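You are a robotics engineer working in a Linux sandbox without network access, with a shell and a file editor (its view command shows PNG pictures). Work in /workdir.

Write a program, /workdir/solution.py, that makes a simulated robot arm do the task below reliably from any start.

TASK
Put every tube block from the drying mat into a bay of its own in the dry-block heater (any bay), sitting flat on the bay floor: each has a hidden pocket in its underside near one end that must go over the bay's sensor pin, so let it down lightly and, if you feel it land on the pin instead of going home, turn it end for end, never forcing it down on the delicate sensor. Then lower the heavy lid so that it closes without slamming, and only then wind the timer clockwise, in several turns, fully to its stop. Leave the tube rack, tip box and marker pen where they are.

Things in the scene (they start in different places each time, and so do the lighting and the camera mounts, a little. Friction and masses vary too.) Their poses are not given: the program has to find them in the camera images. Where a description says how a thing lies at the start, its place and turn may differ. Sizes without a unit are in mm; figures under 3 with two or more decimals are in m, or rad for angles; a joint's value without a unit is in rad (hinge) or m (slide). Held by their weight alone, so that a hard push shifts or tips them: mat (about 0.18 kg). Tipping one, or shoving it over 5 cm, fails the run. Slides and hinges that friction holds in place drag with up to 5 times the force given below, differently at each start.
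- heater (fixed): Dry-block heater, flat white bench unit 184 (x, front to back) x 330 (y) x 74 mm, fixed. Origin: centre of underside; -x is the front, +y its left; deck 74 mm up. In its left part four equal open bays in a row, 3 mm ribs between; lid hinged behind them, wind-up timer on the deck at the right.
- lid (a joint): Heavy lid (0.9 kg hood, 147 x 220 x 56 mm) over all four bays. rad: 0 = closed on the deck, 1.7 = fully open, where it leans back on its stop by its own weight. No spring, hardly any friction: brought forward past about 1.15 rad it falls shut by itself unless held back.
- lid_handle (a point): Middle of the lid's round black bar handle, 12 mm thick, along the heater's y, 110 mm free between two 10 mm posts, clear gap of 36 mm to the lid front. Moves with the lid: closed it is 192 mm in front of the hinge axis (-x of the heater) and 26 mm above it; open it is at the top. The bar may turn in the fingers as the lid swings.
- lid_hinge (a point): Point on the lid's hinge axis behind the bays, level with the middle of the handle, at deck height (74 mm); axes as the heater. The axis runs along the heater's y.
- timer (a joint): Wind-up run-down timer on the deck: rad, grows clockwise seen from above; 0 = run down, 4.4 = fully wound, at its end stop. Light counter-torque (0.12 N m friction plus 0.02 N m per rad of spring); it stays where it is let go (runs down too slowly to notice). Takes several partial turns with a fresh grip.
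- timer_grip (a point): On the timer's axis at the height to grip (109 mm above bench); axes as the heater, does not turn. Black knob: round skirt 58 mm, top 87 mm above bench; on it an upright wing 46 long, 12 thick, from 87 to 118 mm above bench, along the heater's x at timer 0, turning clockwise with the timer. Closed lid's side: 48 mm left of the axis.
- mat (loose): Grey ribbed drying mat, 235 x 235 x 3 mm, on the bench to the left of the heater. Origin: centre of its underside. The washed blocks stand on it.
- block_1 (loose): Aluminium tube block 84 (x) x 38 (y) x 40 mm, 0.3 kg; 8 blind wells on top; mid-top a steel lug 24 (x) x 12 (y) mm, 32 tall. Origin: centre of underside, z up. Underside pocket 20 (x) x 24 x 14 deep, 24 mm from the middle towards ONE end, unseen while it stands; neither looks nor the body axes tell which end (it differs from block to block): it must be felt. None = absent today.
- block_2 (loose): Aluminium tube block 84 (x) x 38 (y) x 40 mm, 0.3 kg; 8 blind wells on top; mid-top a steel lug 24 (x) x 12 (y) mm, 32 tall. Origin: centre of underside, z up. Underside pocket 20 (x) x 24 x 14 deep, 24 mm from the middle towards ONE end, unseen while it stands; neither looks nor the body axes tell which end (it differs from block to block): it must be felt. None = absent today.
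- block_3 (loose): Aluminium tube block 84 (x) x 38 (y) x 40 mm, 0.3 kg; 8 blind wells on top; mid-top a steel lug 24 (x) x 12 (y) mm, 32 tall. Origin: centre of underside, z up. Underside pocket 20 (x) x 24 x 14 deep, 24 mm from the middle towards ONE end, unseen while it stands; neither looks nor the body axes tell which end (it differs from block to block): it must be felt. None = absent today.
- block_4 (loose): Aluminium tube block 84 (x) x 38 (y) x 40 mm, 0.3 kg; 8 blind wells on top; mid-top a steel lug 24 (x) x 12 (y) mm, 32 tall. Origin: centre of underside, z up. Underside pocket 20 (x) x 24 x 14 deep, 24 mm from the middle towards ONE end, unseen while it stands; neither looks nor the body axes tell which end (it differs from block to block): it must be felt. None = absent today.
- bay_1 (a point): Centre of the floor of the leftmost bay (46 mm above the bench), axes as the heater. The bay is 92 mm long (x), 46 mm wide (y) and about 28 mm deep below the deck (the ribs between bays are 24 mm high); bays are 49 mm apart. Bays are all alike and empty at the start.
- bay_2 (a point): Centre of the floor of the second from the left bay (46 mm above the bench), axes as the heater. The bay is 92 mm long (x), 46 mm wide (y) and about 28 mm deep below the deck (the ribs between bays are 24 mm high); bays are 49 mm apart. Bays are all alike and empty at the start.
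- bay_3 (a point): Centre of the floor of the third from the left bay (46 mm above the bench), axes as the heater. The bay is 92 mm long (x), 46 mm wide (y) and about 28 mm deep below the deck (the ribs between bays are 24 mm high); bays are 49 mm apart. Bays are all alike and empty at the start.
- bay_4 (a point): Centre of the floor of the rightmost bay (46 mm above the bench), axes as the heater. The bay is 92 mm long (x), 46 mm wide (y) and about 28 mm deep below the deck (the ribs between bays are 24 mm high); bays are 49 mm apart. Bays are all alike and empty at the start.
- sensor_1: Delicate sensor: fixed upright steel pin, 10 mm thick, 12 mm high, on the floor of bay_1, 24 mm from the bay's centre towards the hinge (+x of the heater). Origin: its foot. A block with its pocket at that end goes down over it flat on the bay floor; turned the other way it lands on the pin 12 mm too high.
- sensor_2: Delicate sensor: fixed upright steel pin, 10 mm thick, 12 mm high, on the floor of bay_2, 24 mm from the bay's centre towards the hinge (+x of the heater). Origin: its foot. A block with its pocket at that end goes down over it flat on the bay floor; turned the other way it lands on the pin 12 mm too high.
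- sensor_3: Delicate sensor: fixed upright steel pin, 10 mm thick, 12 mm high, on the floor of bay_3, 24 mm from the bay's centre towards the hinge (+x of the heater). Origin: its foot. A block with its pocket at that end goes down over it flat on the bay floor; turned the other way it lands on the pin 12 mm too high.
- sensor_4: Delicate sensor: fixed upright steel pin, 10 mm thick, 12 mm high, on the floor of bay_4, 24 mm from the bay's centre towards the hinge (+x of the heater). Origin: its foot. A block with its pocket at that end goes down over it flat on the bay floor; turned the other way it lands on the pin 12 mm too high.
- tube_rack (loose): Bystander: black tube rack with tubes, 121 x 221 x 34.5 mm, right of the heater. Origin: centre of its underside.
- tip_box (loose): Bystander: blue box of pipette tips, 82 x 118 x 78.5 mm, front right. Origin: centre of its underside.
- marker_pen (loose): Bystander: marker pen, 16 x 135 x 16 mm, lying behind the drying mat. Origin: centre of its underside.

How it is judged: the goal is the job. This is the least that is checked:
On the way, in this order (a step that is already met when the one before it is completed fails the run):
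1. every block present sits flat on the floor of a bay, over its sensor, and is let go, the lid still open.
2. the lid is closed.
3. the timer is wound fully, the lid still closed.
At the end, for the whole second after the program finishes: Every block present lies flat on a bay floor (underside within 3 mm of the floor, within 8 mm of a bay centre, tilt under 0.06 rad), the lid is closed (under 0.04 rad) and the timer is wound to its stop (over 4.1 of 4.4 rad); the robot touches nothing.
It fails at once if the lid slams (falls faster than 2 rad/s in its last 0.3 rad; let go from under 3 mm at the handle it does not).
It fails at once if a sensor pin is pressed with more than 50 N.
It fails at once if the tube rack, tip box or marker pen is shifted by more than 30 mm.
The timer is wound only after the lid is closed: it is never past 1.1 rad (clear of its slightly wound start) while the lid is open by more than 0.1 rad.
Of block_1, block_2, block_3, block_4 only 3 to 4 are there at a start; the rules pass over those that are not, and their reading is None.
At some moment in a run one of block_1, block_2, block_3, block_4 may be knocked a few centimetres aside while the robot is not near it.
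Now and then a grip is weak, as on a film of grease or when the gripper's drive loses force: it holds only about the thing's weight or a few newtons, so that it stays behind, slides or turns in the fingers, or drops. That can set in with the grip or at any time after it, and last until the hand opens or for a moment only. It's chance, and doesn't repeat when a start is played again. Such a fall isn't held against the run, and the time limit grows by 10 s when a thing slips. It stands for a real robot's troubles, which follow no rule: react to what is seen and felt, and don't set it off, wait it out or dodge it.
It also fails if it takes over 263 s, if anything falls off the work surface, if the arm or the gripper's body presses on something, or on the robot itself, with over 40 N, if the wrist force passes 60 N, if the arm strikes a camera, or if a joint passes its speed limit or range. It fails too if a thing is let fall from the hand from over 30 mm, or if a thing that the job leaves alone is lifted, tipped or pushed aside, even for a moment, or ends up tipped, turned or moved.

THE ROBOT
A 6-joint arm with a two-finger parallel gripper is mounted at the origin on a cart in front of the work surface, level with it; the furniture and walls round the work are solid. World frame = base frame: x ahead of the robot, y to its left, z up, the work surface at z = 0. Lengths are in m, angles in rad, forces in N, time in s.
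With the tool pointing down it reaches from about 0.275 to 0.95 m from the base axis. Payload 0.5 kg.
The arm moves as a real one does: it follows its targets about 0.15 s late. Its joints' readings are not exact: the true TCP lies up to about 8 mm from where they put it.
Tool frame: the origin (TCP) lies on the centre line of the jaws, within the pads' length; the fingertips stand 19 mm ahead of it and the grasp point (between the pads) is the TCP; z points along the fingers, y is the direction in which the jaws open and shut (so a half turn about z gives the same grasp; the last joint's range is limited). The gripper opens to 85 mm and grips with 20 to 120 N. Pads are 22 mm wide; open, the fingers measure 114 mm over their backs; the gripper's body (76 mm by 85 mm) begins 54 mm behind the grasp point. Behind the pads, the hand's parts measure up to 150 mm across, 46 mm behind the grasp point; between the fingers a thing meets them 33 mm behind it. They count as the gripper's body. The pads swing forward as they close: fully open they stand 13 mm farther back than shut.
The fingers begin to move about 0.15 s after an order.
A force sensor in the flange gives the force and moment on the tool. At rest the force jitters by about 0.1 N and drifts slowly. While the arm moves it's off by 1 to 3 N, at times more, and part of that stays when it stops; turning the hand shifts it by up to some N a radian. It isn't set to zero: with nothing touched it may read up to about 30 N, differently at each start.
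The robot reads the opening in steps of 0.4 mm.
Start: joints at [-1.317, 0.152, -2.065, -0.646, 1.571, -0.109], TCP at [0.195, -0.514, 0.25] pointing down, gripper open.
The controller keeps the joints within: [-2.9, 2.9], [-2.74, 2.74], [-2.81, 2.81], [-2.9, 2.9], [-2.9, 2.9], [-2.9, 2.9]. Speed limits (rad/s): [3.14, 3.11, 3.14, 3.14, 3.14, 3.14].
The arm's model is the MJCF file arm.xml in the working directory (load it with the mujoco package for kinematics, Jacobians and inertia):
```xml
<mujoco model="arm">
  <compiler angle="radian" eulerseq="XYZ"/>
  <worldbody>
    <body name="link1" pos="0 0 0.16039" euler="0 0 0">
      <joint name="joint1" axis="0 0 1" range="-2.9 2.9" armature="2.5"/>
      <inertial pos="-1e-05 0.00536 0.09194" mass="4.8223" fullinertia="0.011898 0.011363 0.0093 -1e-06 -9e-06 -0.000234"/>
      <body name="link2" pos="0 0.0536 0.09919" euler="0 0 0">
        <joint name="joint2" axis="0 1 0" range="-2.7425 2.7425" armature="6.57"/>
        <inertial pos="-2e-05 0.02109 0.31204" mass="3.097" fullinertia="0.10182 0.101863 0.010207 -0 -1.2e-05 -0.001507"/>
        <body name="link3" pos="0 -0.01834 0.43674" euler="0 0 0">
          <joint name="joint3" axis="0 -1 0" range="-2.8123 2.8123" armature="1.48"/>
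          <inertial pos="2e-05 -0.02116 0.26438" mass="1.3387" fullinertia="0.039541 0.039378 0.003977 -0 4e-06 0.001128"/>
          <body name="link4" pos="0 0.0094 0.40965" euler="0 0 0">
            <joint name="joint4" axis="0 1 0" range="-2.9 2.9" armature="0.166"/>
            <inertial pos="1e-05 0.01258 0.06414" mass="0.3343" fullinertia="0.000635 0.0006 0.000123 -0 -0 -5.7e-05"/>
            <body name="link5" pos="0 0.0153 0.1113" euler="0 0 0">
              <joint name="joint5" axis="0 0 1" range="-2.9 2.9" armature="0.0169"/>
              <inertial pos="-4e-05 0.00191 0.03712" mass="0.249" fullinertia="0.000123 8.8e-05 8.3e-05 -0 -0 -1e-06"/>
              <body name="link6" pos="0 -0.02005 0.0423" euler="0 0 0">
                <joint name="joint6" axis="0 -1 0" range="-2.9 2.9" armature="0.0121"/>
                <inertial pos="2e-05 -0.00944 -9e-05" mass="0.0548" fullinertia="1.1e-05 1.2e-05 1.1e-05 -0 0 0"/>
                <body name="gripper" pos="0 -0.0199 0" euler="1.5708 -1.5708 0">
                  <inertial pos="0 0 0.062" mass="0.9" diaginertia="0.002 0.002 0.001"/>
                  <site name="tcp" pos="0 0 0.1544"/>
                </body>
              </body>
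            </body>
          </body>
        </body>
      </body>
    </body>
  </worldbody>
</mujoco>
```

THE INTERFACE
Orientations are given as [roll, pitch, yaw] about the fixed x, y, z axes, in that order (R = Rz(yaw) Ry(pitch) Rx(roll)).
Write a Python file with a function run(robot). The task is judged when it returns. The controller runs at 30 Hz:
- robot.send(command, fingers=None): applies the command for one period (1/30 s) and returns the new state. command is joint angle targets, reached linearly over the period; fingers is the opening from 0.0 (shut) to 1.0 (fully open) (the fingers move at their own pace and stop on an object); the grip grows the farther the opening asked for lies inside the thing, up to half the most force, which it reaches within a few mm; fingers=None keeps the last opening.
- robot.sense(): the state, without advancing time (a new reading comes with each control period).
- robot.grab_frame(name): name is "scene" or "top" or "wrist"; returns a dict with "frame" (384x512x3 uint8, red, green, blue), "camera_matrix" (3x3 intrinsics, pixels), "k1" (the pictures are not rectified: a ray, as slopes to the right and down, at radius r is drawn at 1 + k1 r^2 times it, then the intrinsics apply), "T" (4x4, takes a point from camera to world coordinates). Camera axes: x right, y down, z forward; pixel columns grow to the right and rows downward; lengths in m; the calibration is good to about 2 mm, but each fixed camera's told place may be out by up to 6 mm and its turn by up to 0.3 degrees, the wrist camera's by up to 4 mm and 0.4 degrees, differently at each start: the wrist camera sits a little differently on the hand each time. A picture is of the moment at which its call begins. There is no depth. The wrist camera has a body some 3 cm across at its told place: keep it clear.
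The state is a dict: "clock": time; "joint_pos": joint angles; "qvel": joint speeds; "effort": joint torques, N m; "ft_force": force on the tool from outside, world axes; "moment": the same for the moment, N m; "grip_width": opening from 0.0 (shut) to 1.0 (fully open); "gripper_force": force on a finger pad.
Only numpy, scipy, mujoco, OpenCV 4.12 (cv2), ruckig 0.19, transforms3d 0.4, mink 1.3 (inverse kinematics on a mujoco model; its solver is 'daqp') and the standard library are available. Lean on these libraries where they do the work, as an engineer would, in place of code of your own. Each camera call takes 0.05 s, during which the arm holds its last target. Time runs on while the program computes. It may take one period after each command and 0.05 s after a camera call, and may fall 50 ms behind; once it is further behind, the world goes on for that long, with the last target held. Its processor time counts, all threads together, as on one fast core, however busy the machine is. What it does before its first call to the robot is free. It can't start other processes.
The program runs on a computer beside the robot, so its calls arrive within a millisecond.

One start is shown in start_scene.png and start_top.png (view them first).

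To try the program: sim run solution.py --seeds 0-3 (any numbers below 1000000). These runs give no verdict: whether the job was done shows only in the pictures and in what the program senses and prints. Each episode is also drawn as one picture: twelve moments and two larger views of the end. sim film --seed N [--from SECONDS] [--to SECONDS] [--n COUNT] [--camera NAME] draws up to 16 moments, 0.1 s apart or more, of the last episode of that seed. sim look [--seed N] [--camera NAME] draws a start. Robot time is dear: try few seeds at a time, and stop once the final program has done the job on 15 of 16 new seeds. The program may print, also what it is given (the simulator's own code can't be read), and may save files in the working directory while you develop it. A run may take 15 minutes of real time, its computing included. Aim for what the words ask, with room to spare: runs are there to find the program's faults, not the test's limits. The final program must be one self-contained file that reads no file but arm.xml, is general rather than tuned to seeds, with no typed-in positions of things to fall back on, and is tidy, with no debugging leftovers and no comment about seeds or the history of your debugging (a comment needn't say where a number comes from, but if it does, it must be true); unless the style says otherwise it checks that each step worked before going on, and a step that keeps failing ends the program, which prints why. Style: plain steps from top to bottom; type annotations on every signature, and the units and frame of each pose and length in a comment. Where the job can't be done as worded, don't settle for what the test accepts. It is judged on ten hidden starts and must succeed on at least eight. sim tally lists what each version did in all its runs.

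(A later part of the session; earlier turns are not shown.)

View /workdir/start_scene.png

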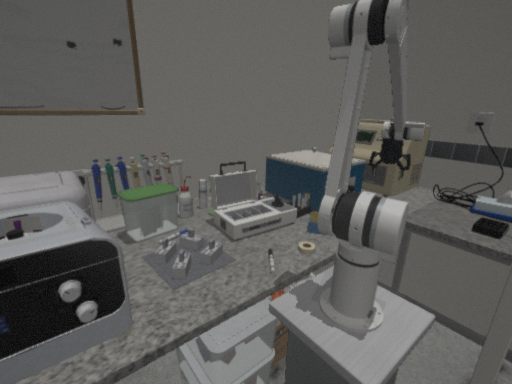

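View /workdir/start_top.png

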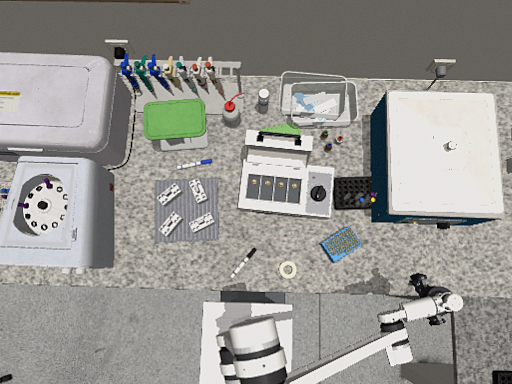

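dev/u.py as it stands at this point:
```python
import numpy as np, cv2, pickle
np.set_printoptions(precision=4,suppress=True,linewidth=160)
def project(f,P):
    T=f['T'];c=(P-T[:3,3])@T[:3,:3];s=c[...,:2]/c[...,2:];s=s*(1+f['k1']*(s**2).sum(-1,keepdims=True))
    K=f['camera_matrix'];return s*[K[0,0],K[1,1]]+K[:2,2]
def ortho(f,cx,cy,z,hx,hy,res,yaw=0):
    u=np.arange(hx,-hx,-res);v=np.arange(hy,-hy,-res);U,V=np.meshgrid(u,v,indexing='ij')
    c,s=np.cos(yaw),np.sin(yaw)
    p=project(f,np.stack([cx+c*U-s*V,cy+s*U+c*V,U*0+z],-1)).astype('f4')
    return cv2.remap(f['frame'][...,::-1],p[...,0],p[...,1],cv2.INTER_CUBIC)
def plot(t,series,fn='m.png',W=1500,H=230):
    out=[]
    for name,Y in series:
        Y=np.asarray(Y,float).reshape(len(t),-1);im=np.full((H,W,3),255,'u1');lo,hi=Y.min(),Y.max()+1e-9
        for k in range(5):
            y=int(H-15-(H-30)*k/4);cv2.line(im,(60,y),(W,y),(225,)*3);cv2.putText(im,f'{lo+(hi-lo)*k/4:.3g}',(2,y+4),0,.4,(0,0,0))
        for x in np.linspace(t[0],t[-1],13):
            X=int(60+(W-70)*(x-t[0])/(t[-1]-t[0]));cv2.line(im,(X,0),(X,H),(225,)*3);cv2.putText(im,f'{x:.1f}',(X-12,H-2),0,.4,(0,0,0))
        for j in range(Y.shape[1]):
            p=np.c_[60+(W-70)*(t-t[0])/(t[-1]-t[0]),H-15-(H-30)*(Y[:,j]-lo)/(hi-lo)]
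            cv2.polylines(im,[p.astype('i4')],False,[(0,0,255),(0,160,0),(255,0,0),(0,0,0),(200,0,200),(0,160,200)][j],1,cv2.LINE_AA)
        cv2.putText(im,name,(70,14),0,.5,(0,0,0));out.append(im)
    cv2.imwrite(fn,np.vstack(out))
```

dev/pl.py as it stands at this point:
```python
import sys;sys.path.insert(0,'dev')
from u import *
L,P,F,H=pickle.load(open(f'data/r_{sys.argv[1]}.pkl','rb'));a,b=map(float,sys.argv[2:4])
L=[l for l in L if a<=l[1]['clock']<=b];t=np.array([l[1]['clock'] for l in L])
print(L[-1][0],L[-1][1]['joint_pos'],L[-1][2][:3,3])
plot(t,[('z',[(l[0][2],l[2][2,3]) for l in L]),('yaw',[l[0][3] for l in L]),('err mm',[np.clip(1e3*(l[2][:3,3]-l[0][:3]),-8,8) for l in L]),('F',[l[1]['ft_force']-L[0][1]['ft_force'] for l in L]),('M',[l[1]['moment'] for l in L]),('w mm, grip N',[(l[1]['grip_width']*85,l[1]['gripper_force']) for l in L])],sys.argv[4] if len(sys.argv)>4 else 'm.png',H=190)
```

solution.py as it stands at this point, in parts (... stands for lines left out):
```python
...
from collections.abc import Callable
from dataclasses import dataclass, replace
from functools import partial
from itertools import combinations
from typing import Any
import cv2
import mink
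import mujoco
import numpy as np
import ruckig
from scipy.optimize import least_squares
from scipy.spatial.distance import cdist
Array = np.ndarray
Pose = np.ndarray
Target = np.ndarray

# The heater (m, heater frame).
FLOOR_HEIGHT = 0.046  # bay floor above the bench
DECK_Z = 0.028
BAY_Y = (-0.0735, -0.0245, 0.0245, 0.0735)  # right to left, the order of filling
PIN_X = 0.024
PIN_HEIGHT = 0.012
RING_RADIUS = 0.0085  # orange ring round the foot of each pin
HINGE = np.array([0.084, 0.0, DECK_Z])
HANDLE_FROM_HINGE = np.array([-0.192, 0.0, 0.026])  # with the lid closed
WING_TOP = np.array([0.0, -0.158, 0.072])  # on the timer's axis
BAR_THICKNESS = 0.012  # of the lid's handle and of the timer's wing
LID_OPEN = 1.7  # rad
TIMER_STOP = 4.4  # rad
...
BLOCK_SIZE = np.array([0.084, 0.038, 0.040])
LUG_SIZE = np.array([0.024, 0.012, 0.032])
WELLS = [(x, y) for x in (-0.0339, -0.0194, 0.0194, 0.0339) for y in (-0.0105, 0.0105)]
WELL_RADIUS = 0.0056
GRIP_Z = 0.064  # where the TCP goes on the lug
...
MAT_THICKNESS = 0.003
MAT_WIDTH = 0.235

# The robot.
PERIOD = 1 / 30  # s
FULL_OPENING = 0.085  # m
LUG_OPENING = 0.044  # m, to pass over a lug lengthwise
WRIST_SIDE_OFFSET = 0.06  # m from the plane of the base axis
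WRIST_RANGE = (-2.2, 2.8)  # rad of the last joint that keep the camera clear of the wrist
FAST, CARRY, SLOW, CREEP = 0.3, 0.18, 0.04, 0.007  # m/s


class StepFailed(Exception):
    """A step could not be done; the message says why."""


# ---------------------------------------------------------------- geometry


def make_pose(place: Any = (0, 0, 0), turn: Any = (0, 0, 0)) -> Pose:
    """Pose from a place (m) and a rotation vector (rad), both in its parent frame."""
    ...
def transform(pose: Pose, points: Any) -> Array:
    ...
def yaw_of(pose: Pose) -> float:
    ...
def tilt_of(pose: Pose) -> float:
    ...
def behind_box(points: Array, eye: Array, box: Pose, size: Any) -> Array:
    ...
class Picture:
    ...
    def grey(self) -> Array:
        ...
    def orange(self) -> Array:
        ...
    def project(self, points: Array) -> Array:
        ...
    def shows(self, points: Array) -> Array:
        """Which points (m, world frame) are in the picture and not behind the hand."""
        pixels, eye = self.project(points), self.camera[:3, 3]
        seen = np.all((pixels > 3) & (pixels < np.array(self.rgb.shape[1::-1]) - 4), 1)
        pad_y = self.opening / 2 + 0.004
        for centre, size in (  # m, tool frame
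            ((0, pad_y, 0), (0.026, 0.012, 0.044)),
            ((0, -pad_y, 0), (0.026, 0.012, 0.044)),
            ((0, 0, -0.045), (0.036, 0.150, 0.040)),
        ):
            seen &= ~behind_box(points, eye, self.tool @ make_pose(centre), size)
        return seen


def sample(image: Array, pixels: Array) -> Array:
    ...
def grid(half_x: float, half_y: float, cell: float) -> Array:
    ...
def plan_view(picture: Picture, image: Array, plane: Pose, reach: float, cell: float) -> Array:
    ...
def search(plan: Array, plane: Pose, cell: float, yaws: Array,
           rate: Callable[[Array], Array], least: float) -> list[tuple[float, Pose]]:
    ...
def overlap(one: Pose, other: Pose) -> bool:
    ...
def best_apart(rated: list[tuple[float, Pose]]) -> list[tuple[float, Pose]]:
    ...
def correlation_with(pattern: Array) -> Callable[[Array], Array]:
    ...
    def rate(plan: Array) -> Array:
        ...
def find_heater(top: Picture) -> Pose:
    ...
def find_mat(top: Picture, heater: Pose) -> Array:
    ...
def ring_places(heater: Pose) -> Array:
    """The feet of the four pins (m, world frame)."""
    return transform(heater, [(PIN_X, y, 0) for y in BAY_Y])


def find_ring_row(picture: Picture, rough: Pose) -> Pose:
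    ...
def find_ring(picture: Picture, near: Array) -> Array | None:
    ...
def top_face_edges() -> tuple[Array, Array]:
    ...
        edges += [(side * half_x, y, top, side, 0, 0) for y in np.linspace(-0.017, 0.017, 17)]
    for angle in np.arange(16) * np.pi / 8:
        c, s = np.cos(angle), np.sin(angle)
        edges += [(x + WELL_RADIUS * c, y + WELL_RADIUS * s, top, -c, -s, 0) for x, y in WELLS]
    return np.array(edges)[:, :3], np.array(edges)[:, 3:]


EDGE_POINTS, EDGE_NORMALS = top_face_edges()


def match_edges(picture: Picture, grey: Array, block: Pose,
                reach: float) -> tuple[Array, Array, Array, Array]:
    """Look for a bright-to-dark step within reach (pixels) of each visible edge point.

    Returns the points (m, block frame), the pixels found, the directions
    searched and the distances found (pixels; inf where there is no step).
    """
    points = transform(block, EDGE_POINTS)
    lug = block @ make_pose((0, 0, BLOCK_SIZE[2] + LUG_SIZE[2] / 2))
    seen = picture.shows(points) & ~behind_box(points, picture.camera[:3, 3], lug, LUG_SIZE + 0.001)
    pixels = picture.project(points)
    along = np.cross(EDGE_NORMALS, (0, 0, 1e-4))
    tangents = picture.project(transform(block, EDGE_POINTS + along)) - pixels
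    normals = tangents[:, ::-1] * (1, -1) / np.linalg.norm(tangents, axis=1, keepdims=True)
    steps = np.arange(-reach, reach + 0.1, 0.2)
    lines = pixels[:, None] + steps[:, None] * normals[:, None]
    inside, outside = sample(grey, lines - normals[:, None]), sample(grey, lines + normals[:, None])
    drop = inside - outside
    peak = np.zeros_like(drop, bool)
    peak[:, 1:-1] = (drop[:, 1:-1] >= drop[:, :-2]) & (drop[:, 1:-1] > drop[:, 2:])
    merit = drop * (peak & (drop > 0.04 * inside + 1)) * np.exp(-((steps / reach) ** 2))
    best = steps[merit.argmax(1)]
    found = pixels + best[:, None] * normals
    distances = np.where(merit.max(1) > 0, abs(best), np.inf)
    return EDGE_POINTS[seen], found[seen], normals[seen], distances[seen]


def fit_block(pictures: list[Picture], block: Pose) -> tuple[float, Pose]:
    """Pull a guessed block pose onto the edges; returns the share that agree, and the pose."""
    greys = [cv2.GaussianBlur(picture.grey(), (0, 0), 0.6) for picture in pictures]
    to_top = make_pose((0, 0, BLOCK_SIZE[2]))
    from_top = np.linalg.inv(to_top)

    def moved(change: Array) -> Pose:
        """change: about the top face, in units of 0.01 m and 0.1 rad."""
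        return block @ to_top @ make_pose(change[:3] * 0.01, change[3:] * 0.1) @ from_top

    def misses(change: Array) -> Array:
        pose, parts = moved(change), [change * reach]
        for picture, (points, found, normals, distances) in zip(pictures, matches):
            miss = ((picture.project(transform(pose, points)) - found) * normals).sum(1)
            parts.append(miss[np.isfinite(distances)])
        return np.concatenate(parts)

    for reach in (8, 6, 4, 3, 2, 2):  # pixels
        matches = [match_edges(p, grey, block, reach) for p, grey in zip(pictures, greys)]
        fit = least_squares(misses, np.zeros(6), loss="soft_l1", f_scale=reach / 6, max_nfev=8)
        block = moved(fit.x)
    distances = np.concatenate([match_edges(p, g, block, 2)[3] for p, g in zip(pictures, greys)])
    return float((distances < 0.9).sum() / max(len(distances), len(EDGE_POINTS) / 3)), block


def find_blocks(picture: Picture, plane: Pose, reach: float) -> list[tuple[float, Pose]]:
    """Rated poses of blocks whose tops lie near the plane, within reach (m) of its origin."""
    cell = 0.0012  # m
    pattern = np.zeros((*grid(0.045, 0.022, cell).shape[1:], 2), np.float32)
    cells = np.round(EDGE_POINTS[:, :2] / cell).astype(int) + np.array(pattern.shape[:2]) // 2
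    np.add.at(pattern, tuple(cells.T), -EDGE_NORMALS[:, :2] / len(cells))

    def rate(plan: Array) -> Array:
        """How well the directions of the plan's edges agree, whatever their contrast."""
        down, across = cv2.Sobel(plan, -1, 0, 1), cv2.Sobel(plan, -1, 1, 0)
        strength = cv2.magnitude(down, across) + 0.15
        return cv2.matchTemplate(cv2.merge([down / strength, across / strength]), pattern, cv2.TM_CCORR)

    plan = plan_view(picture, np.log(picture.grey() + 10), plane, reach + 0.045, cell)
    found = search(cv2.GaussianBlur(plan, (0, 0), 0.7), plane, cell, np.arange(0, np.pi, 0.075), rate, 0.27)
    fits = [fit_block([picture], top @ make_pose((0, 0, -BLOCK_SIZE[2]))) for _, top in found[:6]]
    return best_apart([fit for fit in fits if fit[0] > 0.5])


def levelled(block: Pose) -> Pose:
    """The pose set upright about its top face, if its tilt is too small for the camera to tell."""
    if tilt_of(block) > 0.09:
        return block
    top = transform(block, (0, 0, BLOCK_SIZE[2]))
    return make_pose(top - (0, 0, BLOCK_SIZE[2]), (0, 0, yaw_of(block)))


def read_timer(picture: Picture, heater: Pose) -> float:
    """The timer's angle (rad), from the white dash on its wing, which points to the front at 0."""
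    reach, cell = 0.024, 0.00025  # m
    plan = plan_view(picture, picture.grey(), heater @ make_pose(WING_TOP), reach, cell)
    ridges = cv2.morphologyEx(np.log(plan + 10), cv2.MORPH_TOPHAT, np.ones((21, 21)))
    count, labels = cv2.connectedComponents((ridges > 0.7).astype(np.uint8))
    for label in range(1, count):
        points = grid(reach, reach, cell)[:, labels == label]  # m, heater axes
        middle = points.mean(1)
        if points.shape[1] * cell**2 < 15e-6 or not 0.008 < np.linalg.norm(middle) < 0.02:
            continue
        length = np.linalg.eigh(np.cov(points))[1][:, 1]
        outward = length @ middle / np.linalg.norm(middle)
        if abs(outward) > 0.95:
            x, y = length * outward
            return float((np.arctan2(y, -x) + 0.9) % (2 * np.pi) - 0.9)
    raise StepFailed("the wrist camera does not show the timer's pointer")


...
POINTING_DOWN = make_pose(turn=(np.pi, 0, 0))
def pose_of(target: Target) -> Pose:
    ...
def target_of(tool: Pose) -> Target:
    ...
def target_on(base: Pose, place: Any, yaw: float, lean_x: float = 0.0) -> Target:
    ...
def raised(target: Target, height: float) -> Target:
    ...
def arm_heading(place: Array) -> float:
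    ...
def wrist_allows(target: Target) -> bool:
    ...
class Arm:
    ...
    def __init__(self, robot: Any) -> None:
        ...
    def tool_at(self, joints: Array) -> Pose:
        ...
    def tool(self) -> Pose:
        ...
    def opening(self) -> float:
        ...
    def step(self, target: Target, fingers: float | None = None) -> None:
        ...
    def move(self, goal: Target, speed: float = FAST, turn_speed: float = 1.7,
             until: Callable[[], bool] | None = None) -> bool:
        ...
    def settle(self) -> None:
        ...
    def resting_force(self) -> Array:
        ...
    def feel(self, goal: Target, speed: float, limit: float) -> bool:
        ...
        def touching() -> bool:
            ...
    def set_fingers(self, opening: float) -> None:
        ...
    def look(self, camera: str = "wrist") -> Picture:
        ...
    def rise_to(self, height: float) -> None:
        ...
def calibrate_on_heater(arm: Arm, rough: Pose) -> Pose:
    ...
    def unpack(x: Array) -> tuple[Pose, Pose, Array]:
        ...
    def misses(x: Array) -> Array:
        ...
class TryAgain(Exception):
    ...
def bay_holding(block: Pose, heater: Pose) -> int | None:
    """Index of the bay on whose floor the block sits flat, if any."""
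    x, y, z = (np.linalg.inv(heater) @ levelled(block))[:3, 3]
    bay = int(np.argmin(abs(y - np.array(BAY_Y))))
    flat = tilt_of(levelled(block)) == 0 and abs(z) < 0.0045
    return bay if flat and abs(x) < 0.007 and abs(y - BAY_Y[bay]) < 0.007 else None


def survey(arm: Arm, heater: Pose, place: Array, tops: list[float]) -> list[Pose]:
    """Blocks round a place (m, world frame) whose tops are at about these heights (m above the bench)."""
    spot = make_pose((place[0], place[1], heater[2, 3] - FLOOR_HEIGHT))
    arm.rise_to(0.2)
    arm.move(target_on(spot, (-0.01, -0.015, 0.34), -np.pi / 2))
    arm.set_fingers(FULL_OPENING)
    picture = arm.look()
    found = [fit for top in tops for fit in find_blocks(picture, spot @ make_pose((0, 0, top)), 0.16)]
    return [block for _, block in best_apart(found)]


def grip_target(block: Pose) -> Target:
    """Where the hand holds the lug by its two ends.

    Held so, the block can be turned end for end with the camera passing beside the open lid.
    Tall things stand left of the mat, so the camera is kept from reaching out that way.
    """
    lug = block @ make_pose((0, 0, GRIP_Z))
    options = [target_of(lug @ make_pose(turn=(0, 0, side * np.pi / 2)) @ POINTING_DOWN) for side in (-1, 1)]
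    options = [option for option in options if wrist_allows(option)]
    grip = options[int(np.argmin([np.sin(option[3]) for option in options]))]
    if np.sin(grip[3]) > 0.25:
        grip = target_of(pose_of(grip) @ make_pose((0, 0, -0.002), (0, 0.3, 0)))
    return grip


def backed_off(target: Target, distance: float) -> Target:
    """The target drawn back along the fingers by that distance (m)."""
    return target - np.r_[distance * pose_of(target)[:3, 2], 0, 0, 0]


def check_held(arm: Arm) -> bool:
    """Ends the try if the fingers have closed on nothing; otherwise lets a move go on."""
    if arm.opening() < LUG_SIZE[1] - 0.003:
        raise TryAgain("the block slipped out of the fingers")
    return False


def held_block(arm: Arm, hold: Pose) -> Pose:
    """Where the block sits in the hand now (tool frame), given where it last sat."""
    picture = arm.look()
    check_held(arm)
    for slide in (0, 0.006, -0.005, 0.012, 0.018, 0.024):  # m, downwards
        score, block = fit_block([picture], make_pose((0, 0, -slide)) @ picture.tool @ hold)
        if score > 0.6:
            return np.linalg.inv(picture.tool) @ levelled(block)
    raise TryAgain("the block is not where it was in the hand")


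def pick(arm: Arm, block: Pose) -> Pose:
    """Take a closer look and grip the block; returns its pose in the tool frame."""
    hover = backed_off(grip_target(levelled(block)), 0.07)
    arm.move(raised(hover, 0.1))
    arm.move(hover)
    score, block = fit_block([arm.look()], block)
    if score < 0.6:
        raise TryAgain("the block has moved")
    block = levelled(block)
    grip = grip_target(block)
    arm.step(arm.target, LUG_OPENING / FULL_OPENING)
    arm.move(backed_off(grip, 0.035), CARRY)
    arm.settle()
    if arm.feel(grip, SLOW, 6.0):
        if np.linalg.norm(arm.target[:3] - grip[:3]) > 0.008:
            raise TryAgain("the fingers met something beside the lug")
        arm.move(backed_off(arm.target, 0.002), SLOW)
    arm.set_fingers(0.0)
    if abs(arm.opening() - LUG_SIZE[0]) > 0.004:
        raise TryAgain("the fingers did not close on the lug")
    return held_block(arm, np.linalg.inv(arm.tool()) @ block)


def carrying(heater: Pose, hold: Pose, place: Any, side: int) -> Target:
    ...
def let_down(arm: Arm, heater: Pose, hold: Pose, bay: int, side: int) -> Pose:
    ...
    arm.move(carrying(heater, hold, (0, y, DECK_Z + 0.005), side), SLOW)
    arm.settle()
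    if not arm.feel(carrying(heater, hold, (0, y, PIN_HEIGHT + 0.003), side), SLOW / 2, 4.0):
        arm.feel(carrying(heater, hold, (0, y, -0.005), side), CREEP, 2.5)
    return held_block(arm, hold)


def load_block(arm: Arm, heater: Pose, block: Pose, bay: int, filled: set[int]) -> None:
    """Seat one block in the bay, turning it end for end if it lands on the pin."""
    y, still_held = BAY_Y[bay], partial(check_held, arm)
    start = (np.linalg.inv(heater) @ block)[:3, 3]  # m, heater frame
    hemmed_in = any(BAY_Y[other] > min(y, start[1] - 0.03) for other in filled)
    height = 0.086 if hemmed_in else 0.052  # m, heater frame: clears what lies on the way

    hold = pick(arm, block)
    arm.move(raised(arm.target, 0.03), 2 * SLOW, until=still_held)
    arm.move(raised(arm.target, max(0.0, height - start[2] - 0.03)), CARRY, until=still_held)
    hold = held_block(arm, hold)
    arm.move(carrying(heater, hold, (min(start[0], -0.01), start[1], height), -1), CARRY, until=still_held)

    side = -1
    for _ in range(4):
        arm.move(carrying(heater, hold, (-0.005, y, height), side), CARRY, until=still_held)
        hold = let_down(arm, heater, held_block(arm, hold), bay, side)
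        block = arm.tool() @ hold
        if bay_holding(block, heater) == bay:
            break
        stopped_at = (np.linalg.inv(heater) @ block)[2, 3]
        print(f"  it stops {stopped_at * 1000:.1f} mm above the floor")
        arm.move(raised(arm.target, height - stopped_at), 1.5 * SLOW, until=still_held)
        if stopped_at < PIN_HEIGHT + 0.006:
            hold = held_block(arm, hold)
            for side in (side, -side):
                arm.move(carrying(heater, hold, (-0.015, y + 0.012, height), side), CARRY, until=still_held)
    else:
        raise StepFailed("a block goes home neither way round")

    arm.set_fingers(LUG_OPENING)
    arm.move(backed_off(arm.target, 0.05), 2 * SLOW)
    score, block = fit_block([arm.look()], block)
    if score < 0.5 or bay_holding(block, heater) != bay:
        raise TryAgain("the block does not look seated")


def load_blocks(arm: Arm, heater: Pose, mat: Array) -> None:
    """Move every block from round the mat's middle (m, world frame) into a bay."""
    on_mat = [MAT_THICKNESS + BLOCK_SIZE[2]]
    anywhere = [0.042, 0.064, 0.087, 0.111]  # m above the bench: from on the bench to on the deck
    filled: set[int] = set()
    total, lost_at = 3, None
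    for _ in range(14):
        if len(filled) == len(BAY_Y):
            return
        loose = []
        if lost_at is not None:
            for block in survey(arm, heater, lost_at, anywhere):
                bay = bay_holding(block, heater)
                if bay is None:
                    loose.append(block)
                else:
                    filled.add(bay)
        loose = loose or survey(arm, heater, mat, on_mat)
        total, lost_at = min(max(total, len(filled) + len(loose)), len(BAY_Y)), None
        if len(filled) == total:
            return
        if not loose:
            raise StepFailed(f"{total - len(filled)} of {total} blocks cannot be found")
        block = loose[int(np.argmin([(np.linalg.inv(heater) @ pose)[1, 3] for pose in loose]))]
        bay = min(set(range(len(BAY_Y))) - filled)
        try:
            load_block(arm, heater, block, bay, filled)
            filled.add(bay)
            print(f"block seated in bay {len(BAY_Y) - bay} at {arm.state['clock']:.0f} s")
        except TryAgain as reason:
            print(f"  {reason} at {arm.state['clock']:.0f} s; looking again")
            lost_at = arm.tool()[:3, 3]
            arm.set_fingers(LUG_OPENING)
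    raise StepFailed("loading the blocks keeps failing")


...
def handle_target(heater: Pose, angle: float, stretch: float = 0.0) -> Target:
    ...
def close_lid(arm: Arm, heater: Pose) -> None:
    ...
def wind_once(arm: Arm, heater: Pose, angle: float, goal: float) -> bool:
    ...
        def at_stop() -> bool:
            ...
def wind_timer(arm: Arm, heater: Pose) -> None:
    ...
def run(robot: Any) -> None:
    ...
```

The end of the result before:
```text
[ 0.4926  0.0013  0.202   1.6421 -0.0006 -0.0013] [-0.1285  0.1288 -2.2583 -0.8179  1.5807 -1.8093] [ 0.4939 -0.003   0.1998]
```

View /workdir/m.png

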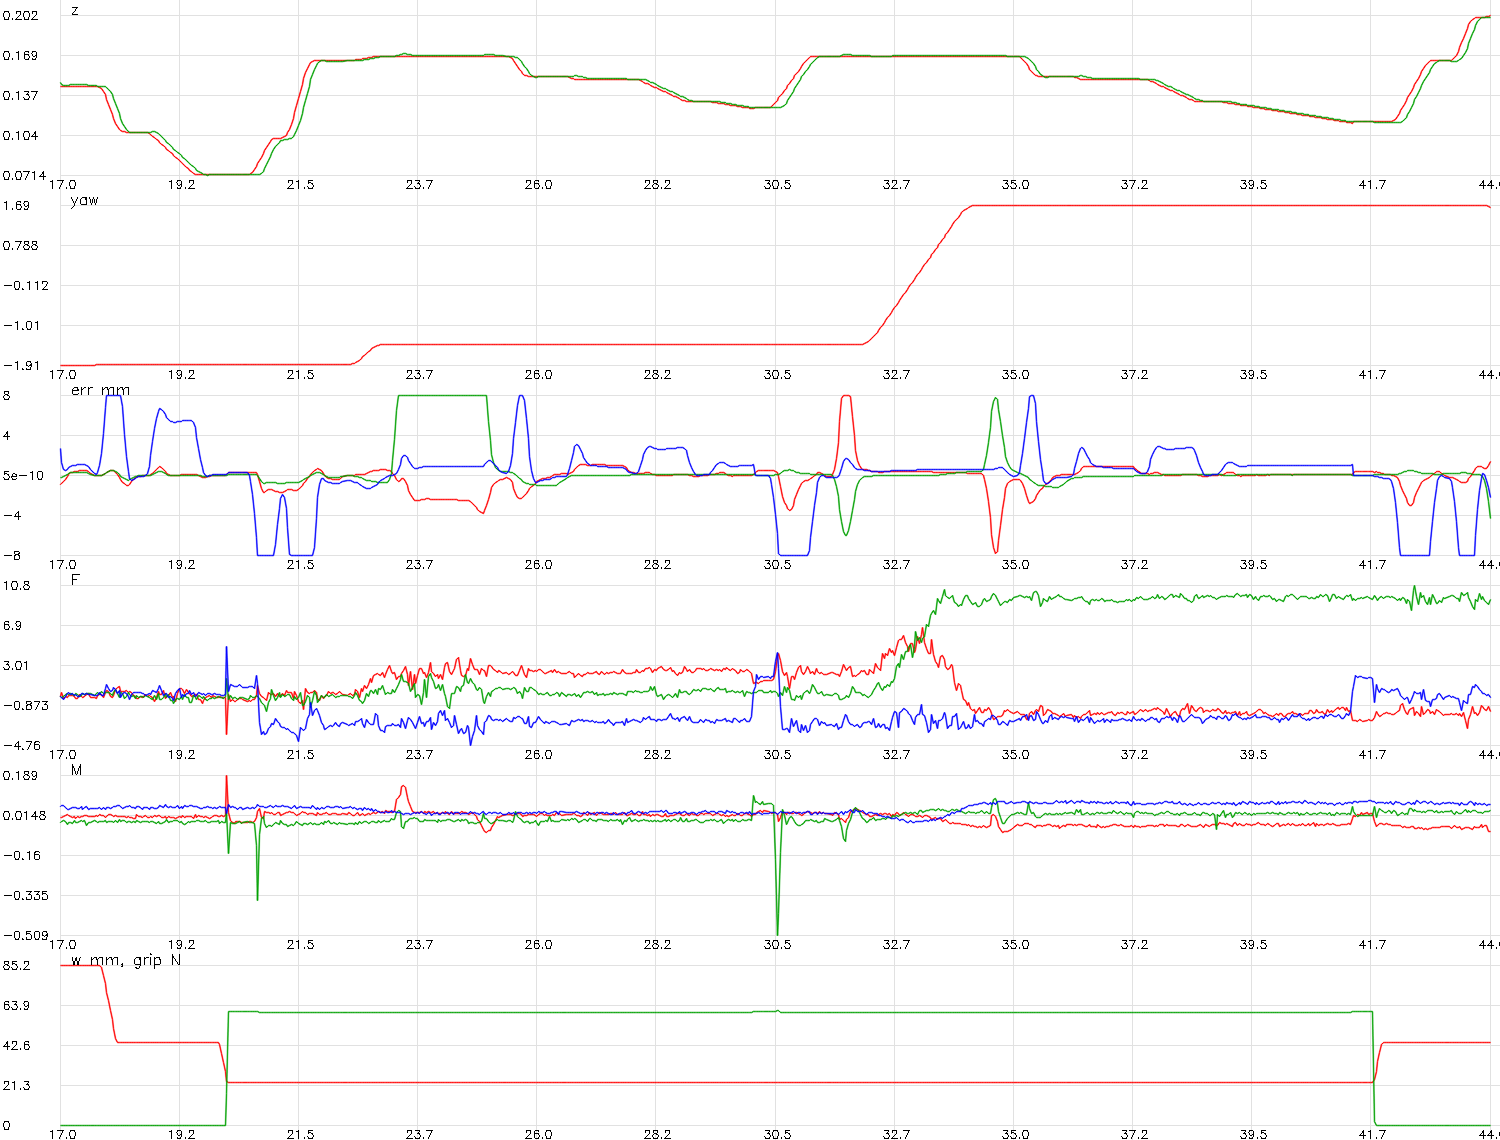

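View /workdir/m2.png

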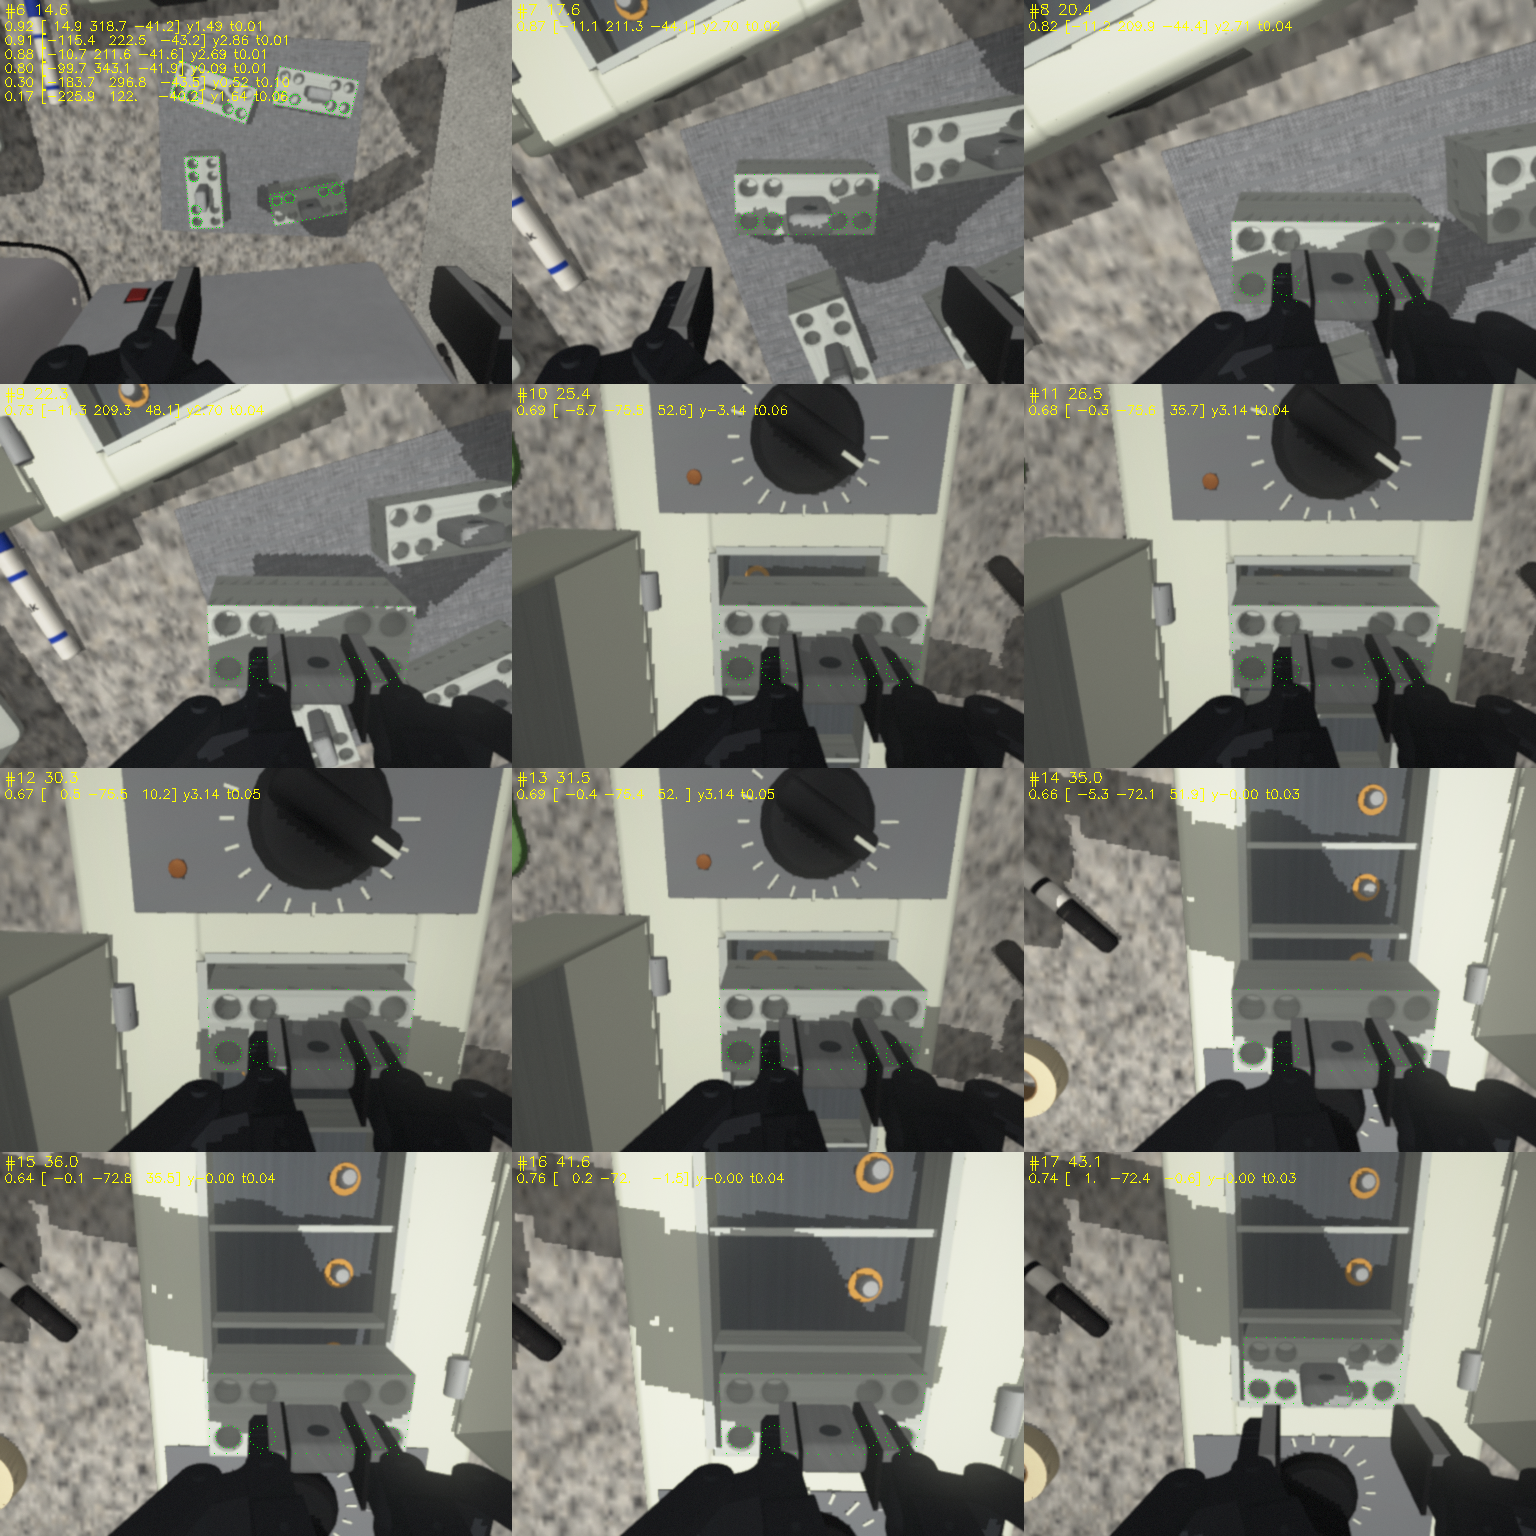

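```bash
cd /workdir; cat > dev/ed.py <<'E'
s=open('solution.py').read()
def rep(a,b):
    global s
    assert s.count(a)==1,(s.count(a),a); s=s.replace(a,b)
def between(a,b,new):
    global s
    i=s.index(a); j=s.index(b,i); s=s[:i]+new+s[j:]
def save(): open('solution.py','w').write(s)
E
python - <<'E'
import sys;sys.path.insert(0,'dev')
from ed import *
between("def match_edges","def find_blocks",'''def match_edges(picture: Picture, grey: Array, block: Pose,
                reach: float) -> tuple[Array, Array, Array, Array]:
    """Look for a step in brightness within reach (pixels) of each visible edge point.

    Returns the points (m, block frame), the pixels found, the directions
    searched and the distances found (pixels; inf where there is no step).
    """
    points, eye = transform(block, EDGE_POINTS), picture.camera[:3, 3]
    lug = block @ make_pose((0, 0, BLOCK_SIZE[2] + LUG_SIZE[2] / 2))
    seen = picture.shows(points) & ~behind_box(points, eye, lug, LUG_SIZE + 0.001)
    pixels = picture.project(points)
    along = np.cross(EDGE_NORMALS, (0, 0, 1e-4))
    tangents = picture.project(transform(block, EDGE_POINTS + along)) - pixels
    normals = tangents[:, ::-1] * (1, -1) / np.linalg.norm(tangents, axis=1, keepdims=True)
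    steps = np.arange(-reach, reach + 0.1, 0.2)
    lines = pixels[:, None] + steps[:, None] * normals[:, None]
    inside, outside = sample(grey, lines - normals[:, None]), sample(grey, lines + normals[:, None])
    # The top is brighter than the block's own walls, but what lies beyond it may be either.
    against_scene = ON_OUTLINE & (((eye - points) @ block[:3, :3] * EDGE_NORMALS).sum(1) < 0.01)
    drop = np.where(against_scene[:, None], abs(inside - outside), inside - outside)
    peak = np.zeros_like(drop, bool)
    peak[:, 1:-1] = (drop[:, 1:-1] >= drop[:, :-2]) & (drop[:, 1:-1] > drop[:, 2:])
    contrast = np.minimum(drop / (inside + 30), 0.15)
    merit = contrast * (peak & (contrast > 0.022)) * np.exp(-2 * (steps / reach) ** 2)
    best = steps[merit.argmax(1)]
    found = pixels + best[:, None] * normals
    distances = np.where(merit.max(1) > 0, abs(best), np.inf)
    return EDGE_POINTS[seen], found[seen], normals[seen], distances[seen]


def pull_onto_edges(picture: Picture, block: Pose, reaches: tuple[float, ...],
                    may_tilt: bool) -> tuple[float, Pose]:
    """Refine a block's pose in rounds of shrinking reach (pixels); also the share of edges that agree."""
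    grey = cv2.GaussianBlur(picture.grey(), (0, 0), 0.6)
    to_top = make_pose((0, 0, BLOCK_SIZE[2]))
    from_top = np.linalg.inv(to_top)
    units = np.array([0.01, 0.01, 0.01, 0.1 * may_tilt, 0.1 * may_tilt, 0.1])  # m and rad

    def moved(change: Array) -> Pose:
        return block @ to_top @ make_pose(*np.split(change * units, 2)) @ from_top

    def misses(change: Array) -> Array:
        miss = ((picture.project(transform(moved(change), points)) - found) * normals).sum(1)
        return np.r_[miss[np.isfinite(distances)], change]

    for reach in reaches:
        points, found, normals, distances = match_edges(picture, grey, block, reach)
        block = moved(least_squares(misses, np.zeros(6), loss="soft_l1", f_scale=reach / 6, max_nfev=8).x)
    distances = match_edges(picture, grey, block, 2.5)[3]
    return float((distances < 0.9).sum() / max(len(distances), len(EDGE_POINTS) / 2.5)), block


def fit_block(picture: Picture, guess: Pose) -> tuple[float, Pose]:
    """Score (0 to 1) and pose of the block near a guess; exactly upright if that fits as well."""
    score, block = pull_onto_edges(picture, guess, (9, 6), False)
    score, block = pull_onto_edges(picture, block, (6, 4, 3, 2), True)
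    if tilt_of(block) < 0.13:
        base = transform(block, (0, 0, BLOCK_SIZE[2])) - (0, 0, BLOCK_SIZE[2])
        level = pull_onto_edges(picture, make_pose(base, (0, 0, yaw_of(block))), (3, 2), False)
        if level[0] > score - 0.1:
            return level
    return score, block


''')
between("def levelled","def read_timer","")
rep("EDGE_POINTS, EDGE_NORMALS = top_face_edges()\n","EDGE_POINTS, EDGE_NORMALS = top_face_edges()\nON_OUTLINE = np.isclose(abs(EDGE_POINTS[:, :2]), BLOCK_SIZE[:2] / 2).any(1)\n")
rep("fit_block([picture], top @","fit_block(picture, top @")
rep("if fit[0] > 0.5]","if fit[0] > GOOD_FIT]")
rep("fit_block([picture], make_pose((0, 0, -slide)) @ picture.tool @ hold)\n        if score > 0.6:","fit_block(picture, make_pose((0, 0, -slide)) @ picture.tool @ hold)\n        if score > GOOD_FIT:")
rep("picture.tool) @ levelled(block)","picture.tool) @ block")
rep("(np.linalg.inv(heater) @ levelled(block))","(np.linalg.inv(heater) @ block)")
rep("tilt_of(levelled(block)) == 0","tilt_of(block) < 0.08")
rep("fit_block([arm.look()], block)\n    if score < 0.5 or","fit_block(arm.look(), block)\n    if score < GOOD_FIT or")
rep("""self.opening / 2 + 0.004""","self.opening / 2 + 0.007")
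rep("((0, pad_y, 0), (0.026, 0.012, 0.044))","((0, pad_y, -0.004), (0.025, 0.018, 0.048))")
rep("((0, -pad_y, 0), (0.026, 0.012, 0.044))","((0, -pad_y, -0.004), (0.025, 0.018, 0.048))")
rep("FAST, CARRY,","""HAND_OUTLINE = np.array(  # m, tool frame: outermost points of the linkage, body and camera
    [(x, y, -0.08) for x in (-0.014, 0.014) for y in (-0.069, 0.069)]
    + [(x, y, -0.04) for x in (-0.02, 0.02) for y in (-0.056, 0.056)]
    + [(x, y, z) for x in (-0.04, 0.04) for y in (-0.03, 0.03) for z in (-0.054, -0.16)]
    + [(0.077 + x, -0.023 + y, -0.123) for x in (-0.02, 0.02) for y in (-0.02, 0.02)]
)
FAST, CARRY,""")
rep("\n\nclass StepFailed","\nGOOD_FIT = 0.62  # share of a block's edges that must show where they are expected\n\n\nclass StepFailed")
rep("RING_RADIUS = 0.0085  # orange ring round the foot of each pin","RING_RADIUS, RING_Z = 0.0085, 0.001  # orange ring round the foot of each pin")
rep("[(PIN_X, y, 0) for y in BAY_Y]","[(PIN_X, y, RING_Z) for y in BAY_Y]")
rep("The feet of the four pins","The centres of the four rings")
rep("(-0.01, -0.015, 0.34)","(-0.01, -0.03, 0.36)")
between("def grip_target","def backed_off",'''def grips(crosswise: bool) -> list[Pose]:
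    """Tool poses (block frame) that hold the lug by its ends or crosswise, upright ones first."""
    yaws = (0, np.pi) if crosswise else (-np.pi / 2, np.pi / 2)
    leans = (0, 0.3, -0.3) if crosswise else (0, 0.3)  # rad about the line of the jaws
    return [make_pose((0, 0, GRIP_Z + 0.007 * abs(lean)), (0, 0, yaw)) @ POINTING_DOWN @ make_pose(turn=(0, lean, 0))
            for lean in leans for yaw in yaws]


def choose_grip(block: Pose, left_limit: float) -> tuple[Pose, bool]:
    """A grip (tool pose in the block frame) that keeps the hand right of left_limit (m, world y).

    Also says whether it is crosswise. Only a block held by the lug's ends can be turned end for end
    with the camera staying clear of the open lid, so those grips come first.
    """
    options, overhangs = [], []
    for crosswise in (False, True):
        for grip in grips(crosswise):
            if wrist_allows(target_of(block @ grip)):
                reach = transform(block @ grip, HAND_OUTLINE)[:, 1].max()
                awkward = 0.004 * crosswise + 0.002 * abs(grip[2, 0]) + 0.001 * reach
                options.append((grip, crosswise))
                overhangs.append(max(reach - left_limit, 0) + awkward)
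    return options[int(np.argmin(overhangs))]


''')
between("def pick(","    arm.move(backed_off(grip, 0.035)",'''def pick(arm: Arm, block: Pose, on_lug: Pose) -> Pose:
    """Take a closer look and grip the block (on_lug: block frame); returns its pose in the tool frame."""
    hover = backed_off(target_of(block @ on_lug), 0.07)
    arm.step(arm.target, LUG_OPENING / FULL_OPENING)
    arm.move(raised(hover, 0.13))
    arm.move(hover)
    score, seen = fit_block(arm.look(), block)
    if score < GOOD_FIT or np.linalg.norm((seen - block)[:3, 3]) > 0.015:
        raise TryAgain("the block has moved")
    block, grip = seen, target_of(seen @ on_lug)
''')
rep("def load_block(arm: Arm, heater: Pose, block: Pose, bay","""def draw_in(arm: Arm, block: Pose, on_lug: Pose) -> None:
    \"\"\"Move a block from the mat's left edge to where the hand has room all round it.\"\"\"
    pick(arm, block, on_lug)
    arm.move(raised(arm.target, 0.012), SLOW)
    arm.move(arm.target - (0, 0.07, 0, 0, 0, 0), CARRY / 2)
    arm.settle()
    arm.feel(raised(arm.target, -0.018), 1.5 * CREEP, 2.5)
    arm.set_fingers(LUG_OPENING)
    arm.move(backed_off(arm.target, 0.05), CARRY)


def load_block(arm: Arm, heater: Pose, block: Pose, on_lug: Pose, bay""")
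rep("hold = pick(arm, block)","hold = pick(arm, block, on_lug)")
rep("    if arm.opening() < LUG_SIZE[1] - 0.003:","    if arm.opening() < LUG_SIZE[1] / 2:")
rep("abs(arm.opening() - LUG_SIZE[0]) > 0.004","abs(arm.opening() - abs(on_lug[:3, 1]) @ LUG_SIZE) > 0.004")
rep("""        try:
            load_block(arm, heater, block, bay, filled)
""","""        on_lug, crosswise = choose_grip(block, mat[1] + MAT_WIDTH / 2 + 0.005)
        try:
            if crosswise:
                print("  drawing a block in from the mat's edge")
                draw_in(arm, block, on_lug)
                continue
            load_block(arm, heater, block, on_lug, bay, filled)
""")
rep("(min(start[0], -0.01), start[1], height), -1)","(min(start[0], -0.01), min(start[1], 0.22), height), -1)")
save()
E
cat > dev/t4.py <<'E'
import sys,time;sys.path[:0]=['dev','.']
import u,pickle
from solution import *
L,P,F,H=pickle.load(open(f'data/r_{sys.argv[1]}.pkl','rb'));t=time.time()
for j,b0,(s,B) in F:
    s2,B2=fit_block(Picture(**P[j][1]),b0);print(j,f'{s:.2f} {s2:.2f} t{tilt_of(B2):.2f}',((np.linalg.inv(H)@B2)[:3,3]*1e3).round(1),end=' | ')
print((time.time()-t)/len(F))
E
python dev/t4.py 19600
```

```text
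6 0.92 0.94 t0.00 [ 14.6 318.  -40.6] | 6 0.91 0.96 t0.00 [-116.   222.6  -43.8] | 6 0.88 0.88 t0.00 [-10.9 211.2 -41.4] | 6 0.80 0.81 t0.00 [-99.9 343.7 -42.3] | 6 0.30 0.45 t0.14 [-176.7  294.7  -31.1] | 6 0.17 0.20 t0.21 [-218.7  126.2    0.1] | 7 0.87 0.90 t0.00 [-10.5 210.8 -43.7] | 8 0.82 0.85 t0.00 [ -9.9 210.8 -43.9] | 9 0.73 0.78 t0.00 [-10.5 210.7  48.8] | 10 0.69 0.75 t0.00 [ -5.4 -73.1  53. ] | 11 0.68 0.76 t0.00 [ -0.1 -73.9  36.2] | 12 0.67 0.77 t0.00 [  0.4 -73.5  10.7] | 13 0.69 0.81 t0.00 [ -0.2 -73.3  52.1] | 14 0.66 0.86 t0.00 [ -5.3 -73.2  52.3] | 15 0.64 0.83 t0.00 [ -0.1 -74.2  36.2] | 16 0.76 0.81 t0.00 [  0.5 -73.5  -1.3] | 17 0.74 0.76 t0.00 [  0.1 -73.2  -0.6] | 18 0.92 0.91 t0.00 [-19.3 378.2 -40.5] | 18 0.92 0.94 t0.00 [-116.   222.6  -43.7] | 18 0.80 0.83 t0.00 [-99.9 343.5 -42.1] | 18 0.29 0.40 t0.00 [-182.9  298.7  -36.4] | 18 0.18 0.24 t0.49 [-222.1  145.5  -20.4] | 18 0.25 0.44 t0.52 [ 93.7 165.8 -54.2] | 19 0.86 0.86 t0.00 [-116.2  222.3  -44.5] | 20 0.81 0.86 t0.00 [-115.6  222.3  -44.5] | 21 0.77 0.83 t0.00 [-116.1  222.2   49.3] | 22 0.70 0.73 t0.00 [ -5.5 -23.9  52.6] | 23 0.70 0.77 t0.00 [ -0.3 -24.8  36. ] | 24 0.68 0.74 t0.00 [  0.4 -24.4  10.6] | 25 0.70 0.83 t0.00 [ -0.2 -24.4  52.3] | 26 0.62 0.79 t0.00 [ -5.4 -24.4  52.2] | 27 0.63 0.79 t0.00 [  0.1 -25.1  36.4] | 28 0.72 0.79 t0.00 [  0.6 -24.6  -1.2] | 29 0.80 0.78 t0.00 [  0.2 -24.5  -1.1] | 30 0.92 0.92 t0.00 [-19.3 378.2 -40.3] | 30 0.82 0.82 t0.00 [-99.8 343.5 -42. ] | 30 0.29 0.40 t0.00 [-181.9  297.8  -32.9] | 30 0.29 0.35 t0.26 [ 82.6 182.2 -53.4] | 30 0.16 0.23 t0.24 [-218.4  125.3    3.9] | 31 0.87 0.90 t0.00 [-100.2  344.   -43.4] | 32 0.88 0.93 t0.00 [-99.8 344.5 -44. ] | 33 0.82 0.90 t0.04 [-100.5  342.6   49.3] | 34 0.67 0.73 t0.00 [-5.6 25.5 52. ] | 35 0.71 0.81 t0.00 [-0.6 24.4 36. ] | 36 0.75 0.82 t0.00 [ 0.5 24.6 -1.9] | 37 0.81 0.78 t0.00 [ 0.2 24.5 -1.8] | 38 0.93 0.92 t0.00 [-19.3 378.3 -40.5] | 38 0.29 0.40 t0.00 [-183.7  299.1  -38.5] | 38 0.20 0.22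 t0.23 [-224.   128.5    1.2] | 38 0.28 0.35 t0.26 [ 81.7 182.2 -49.6] | 0.055917577743530275
```

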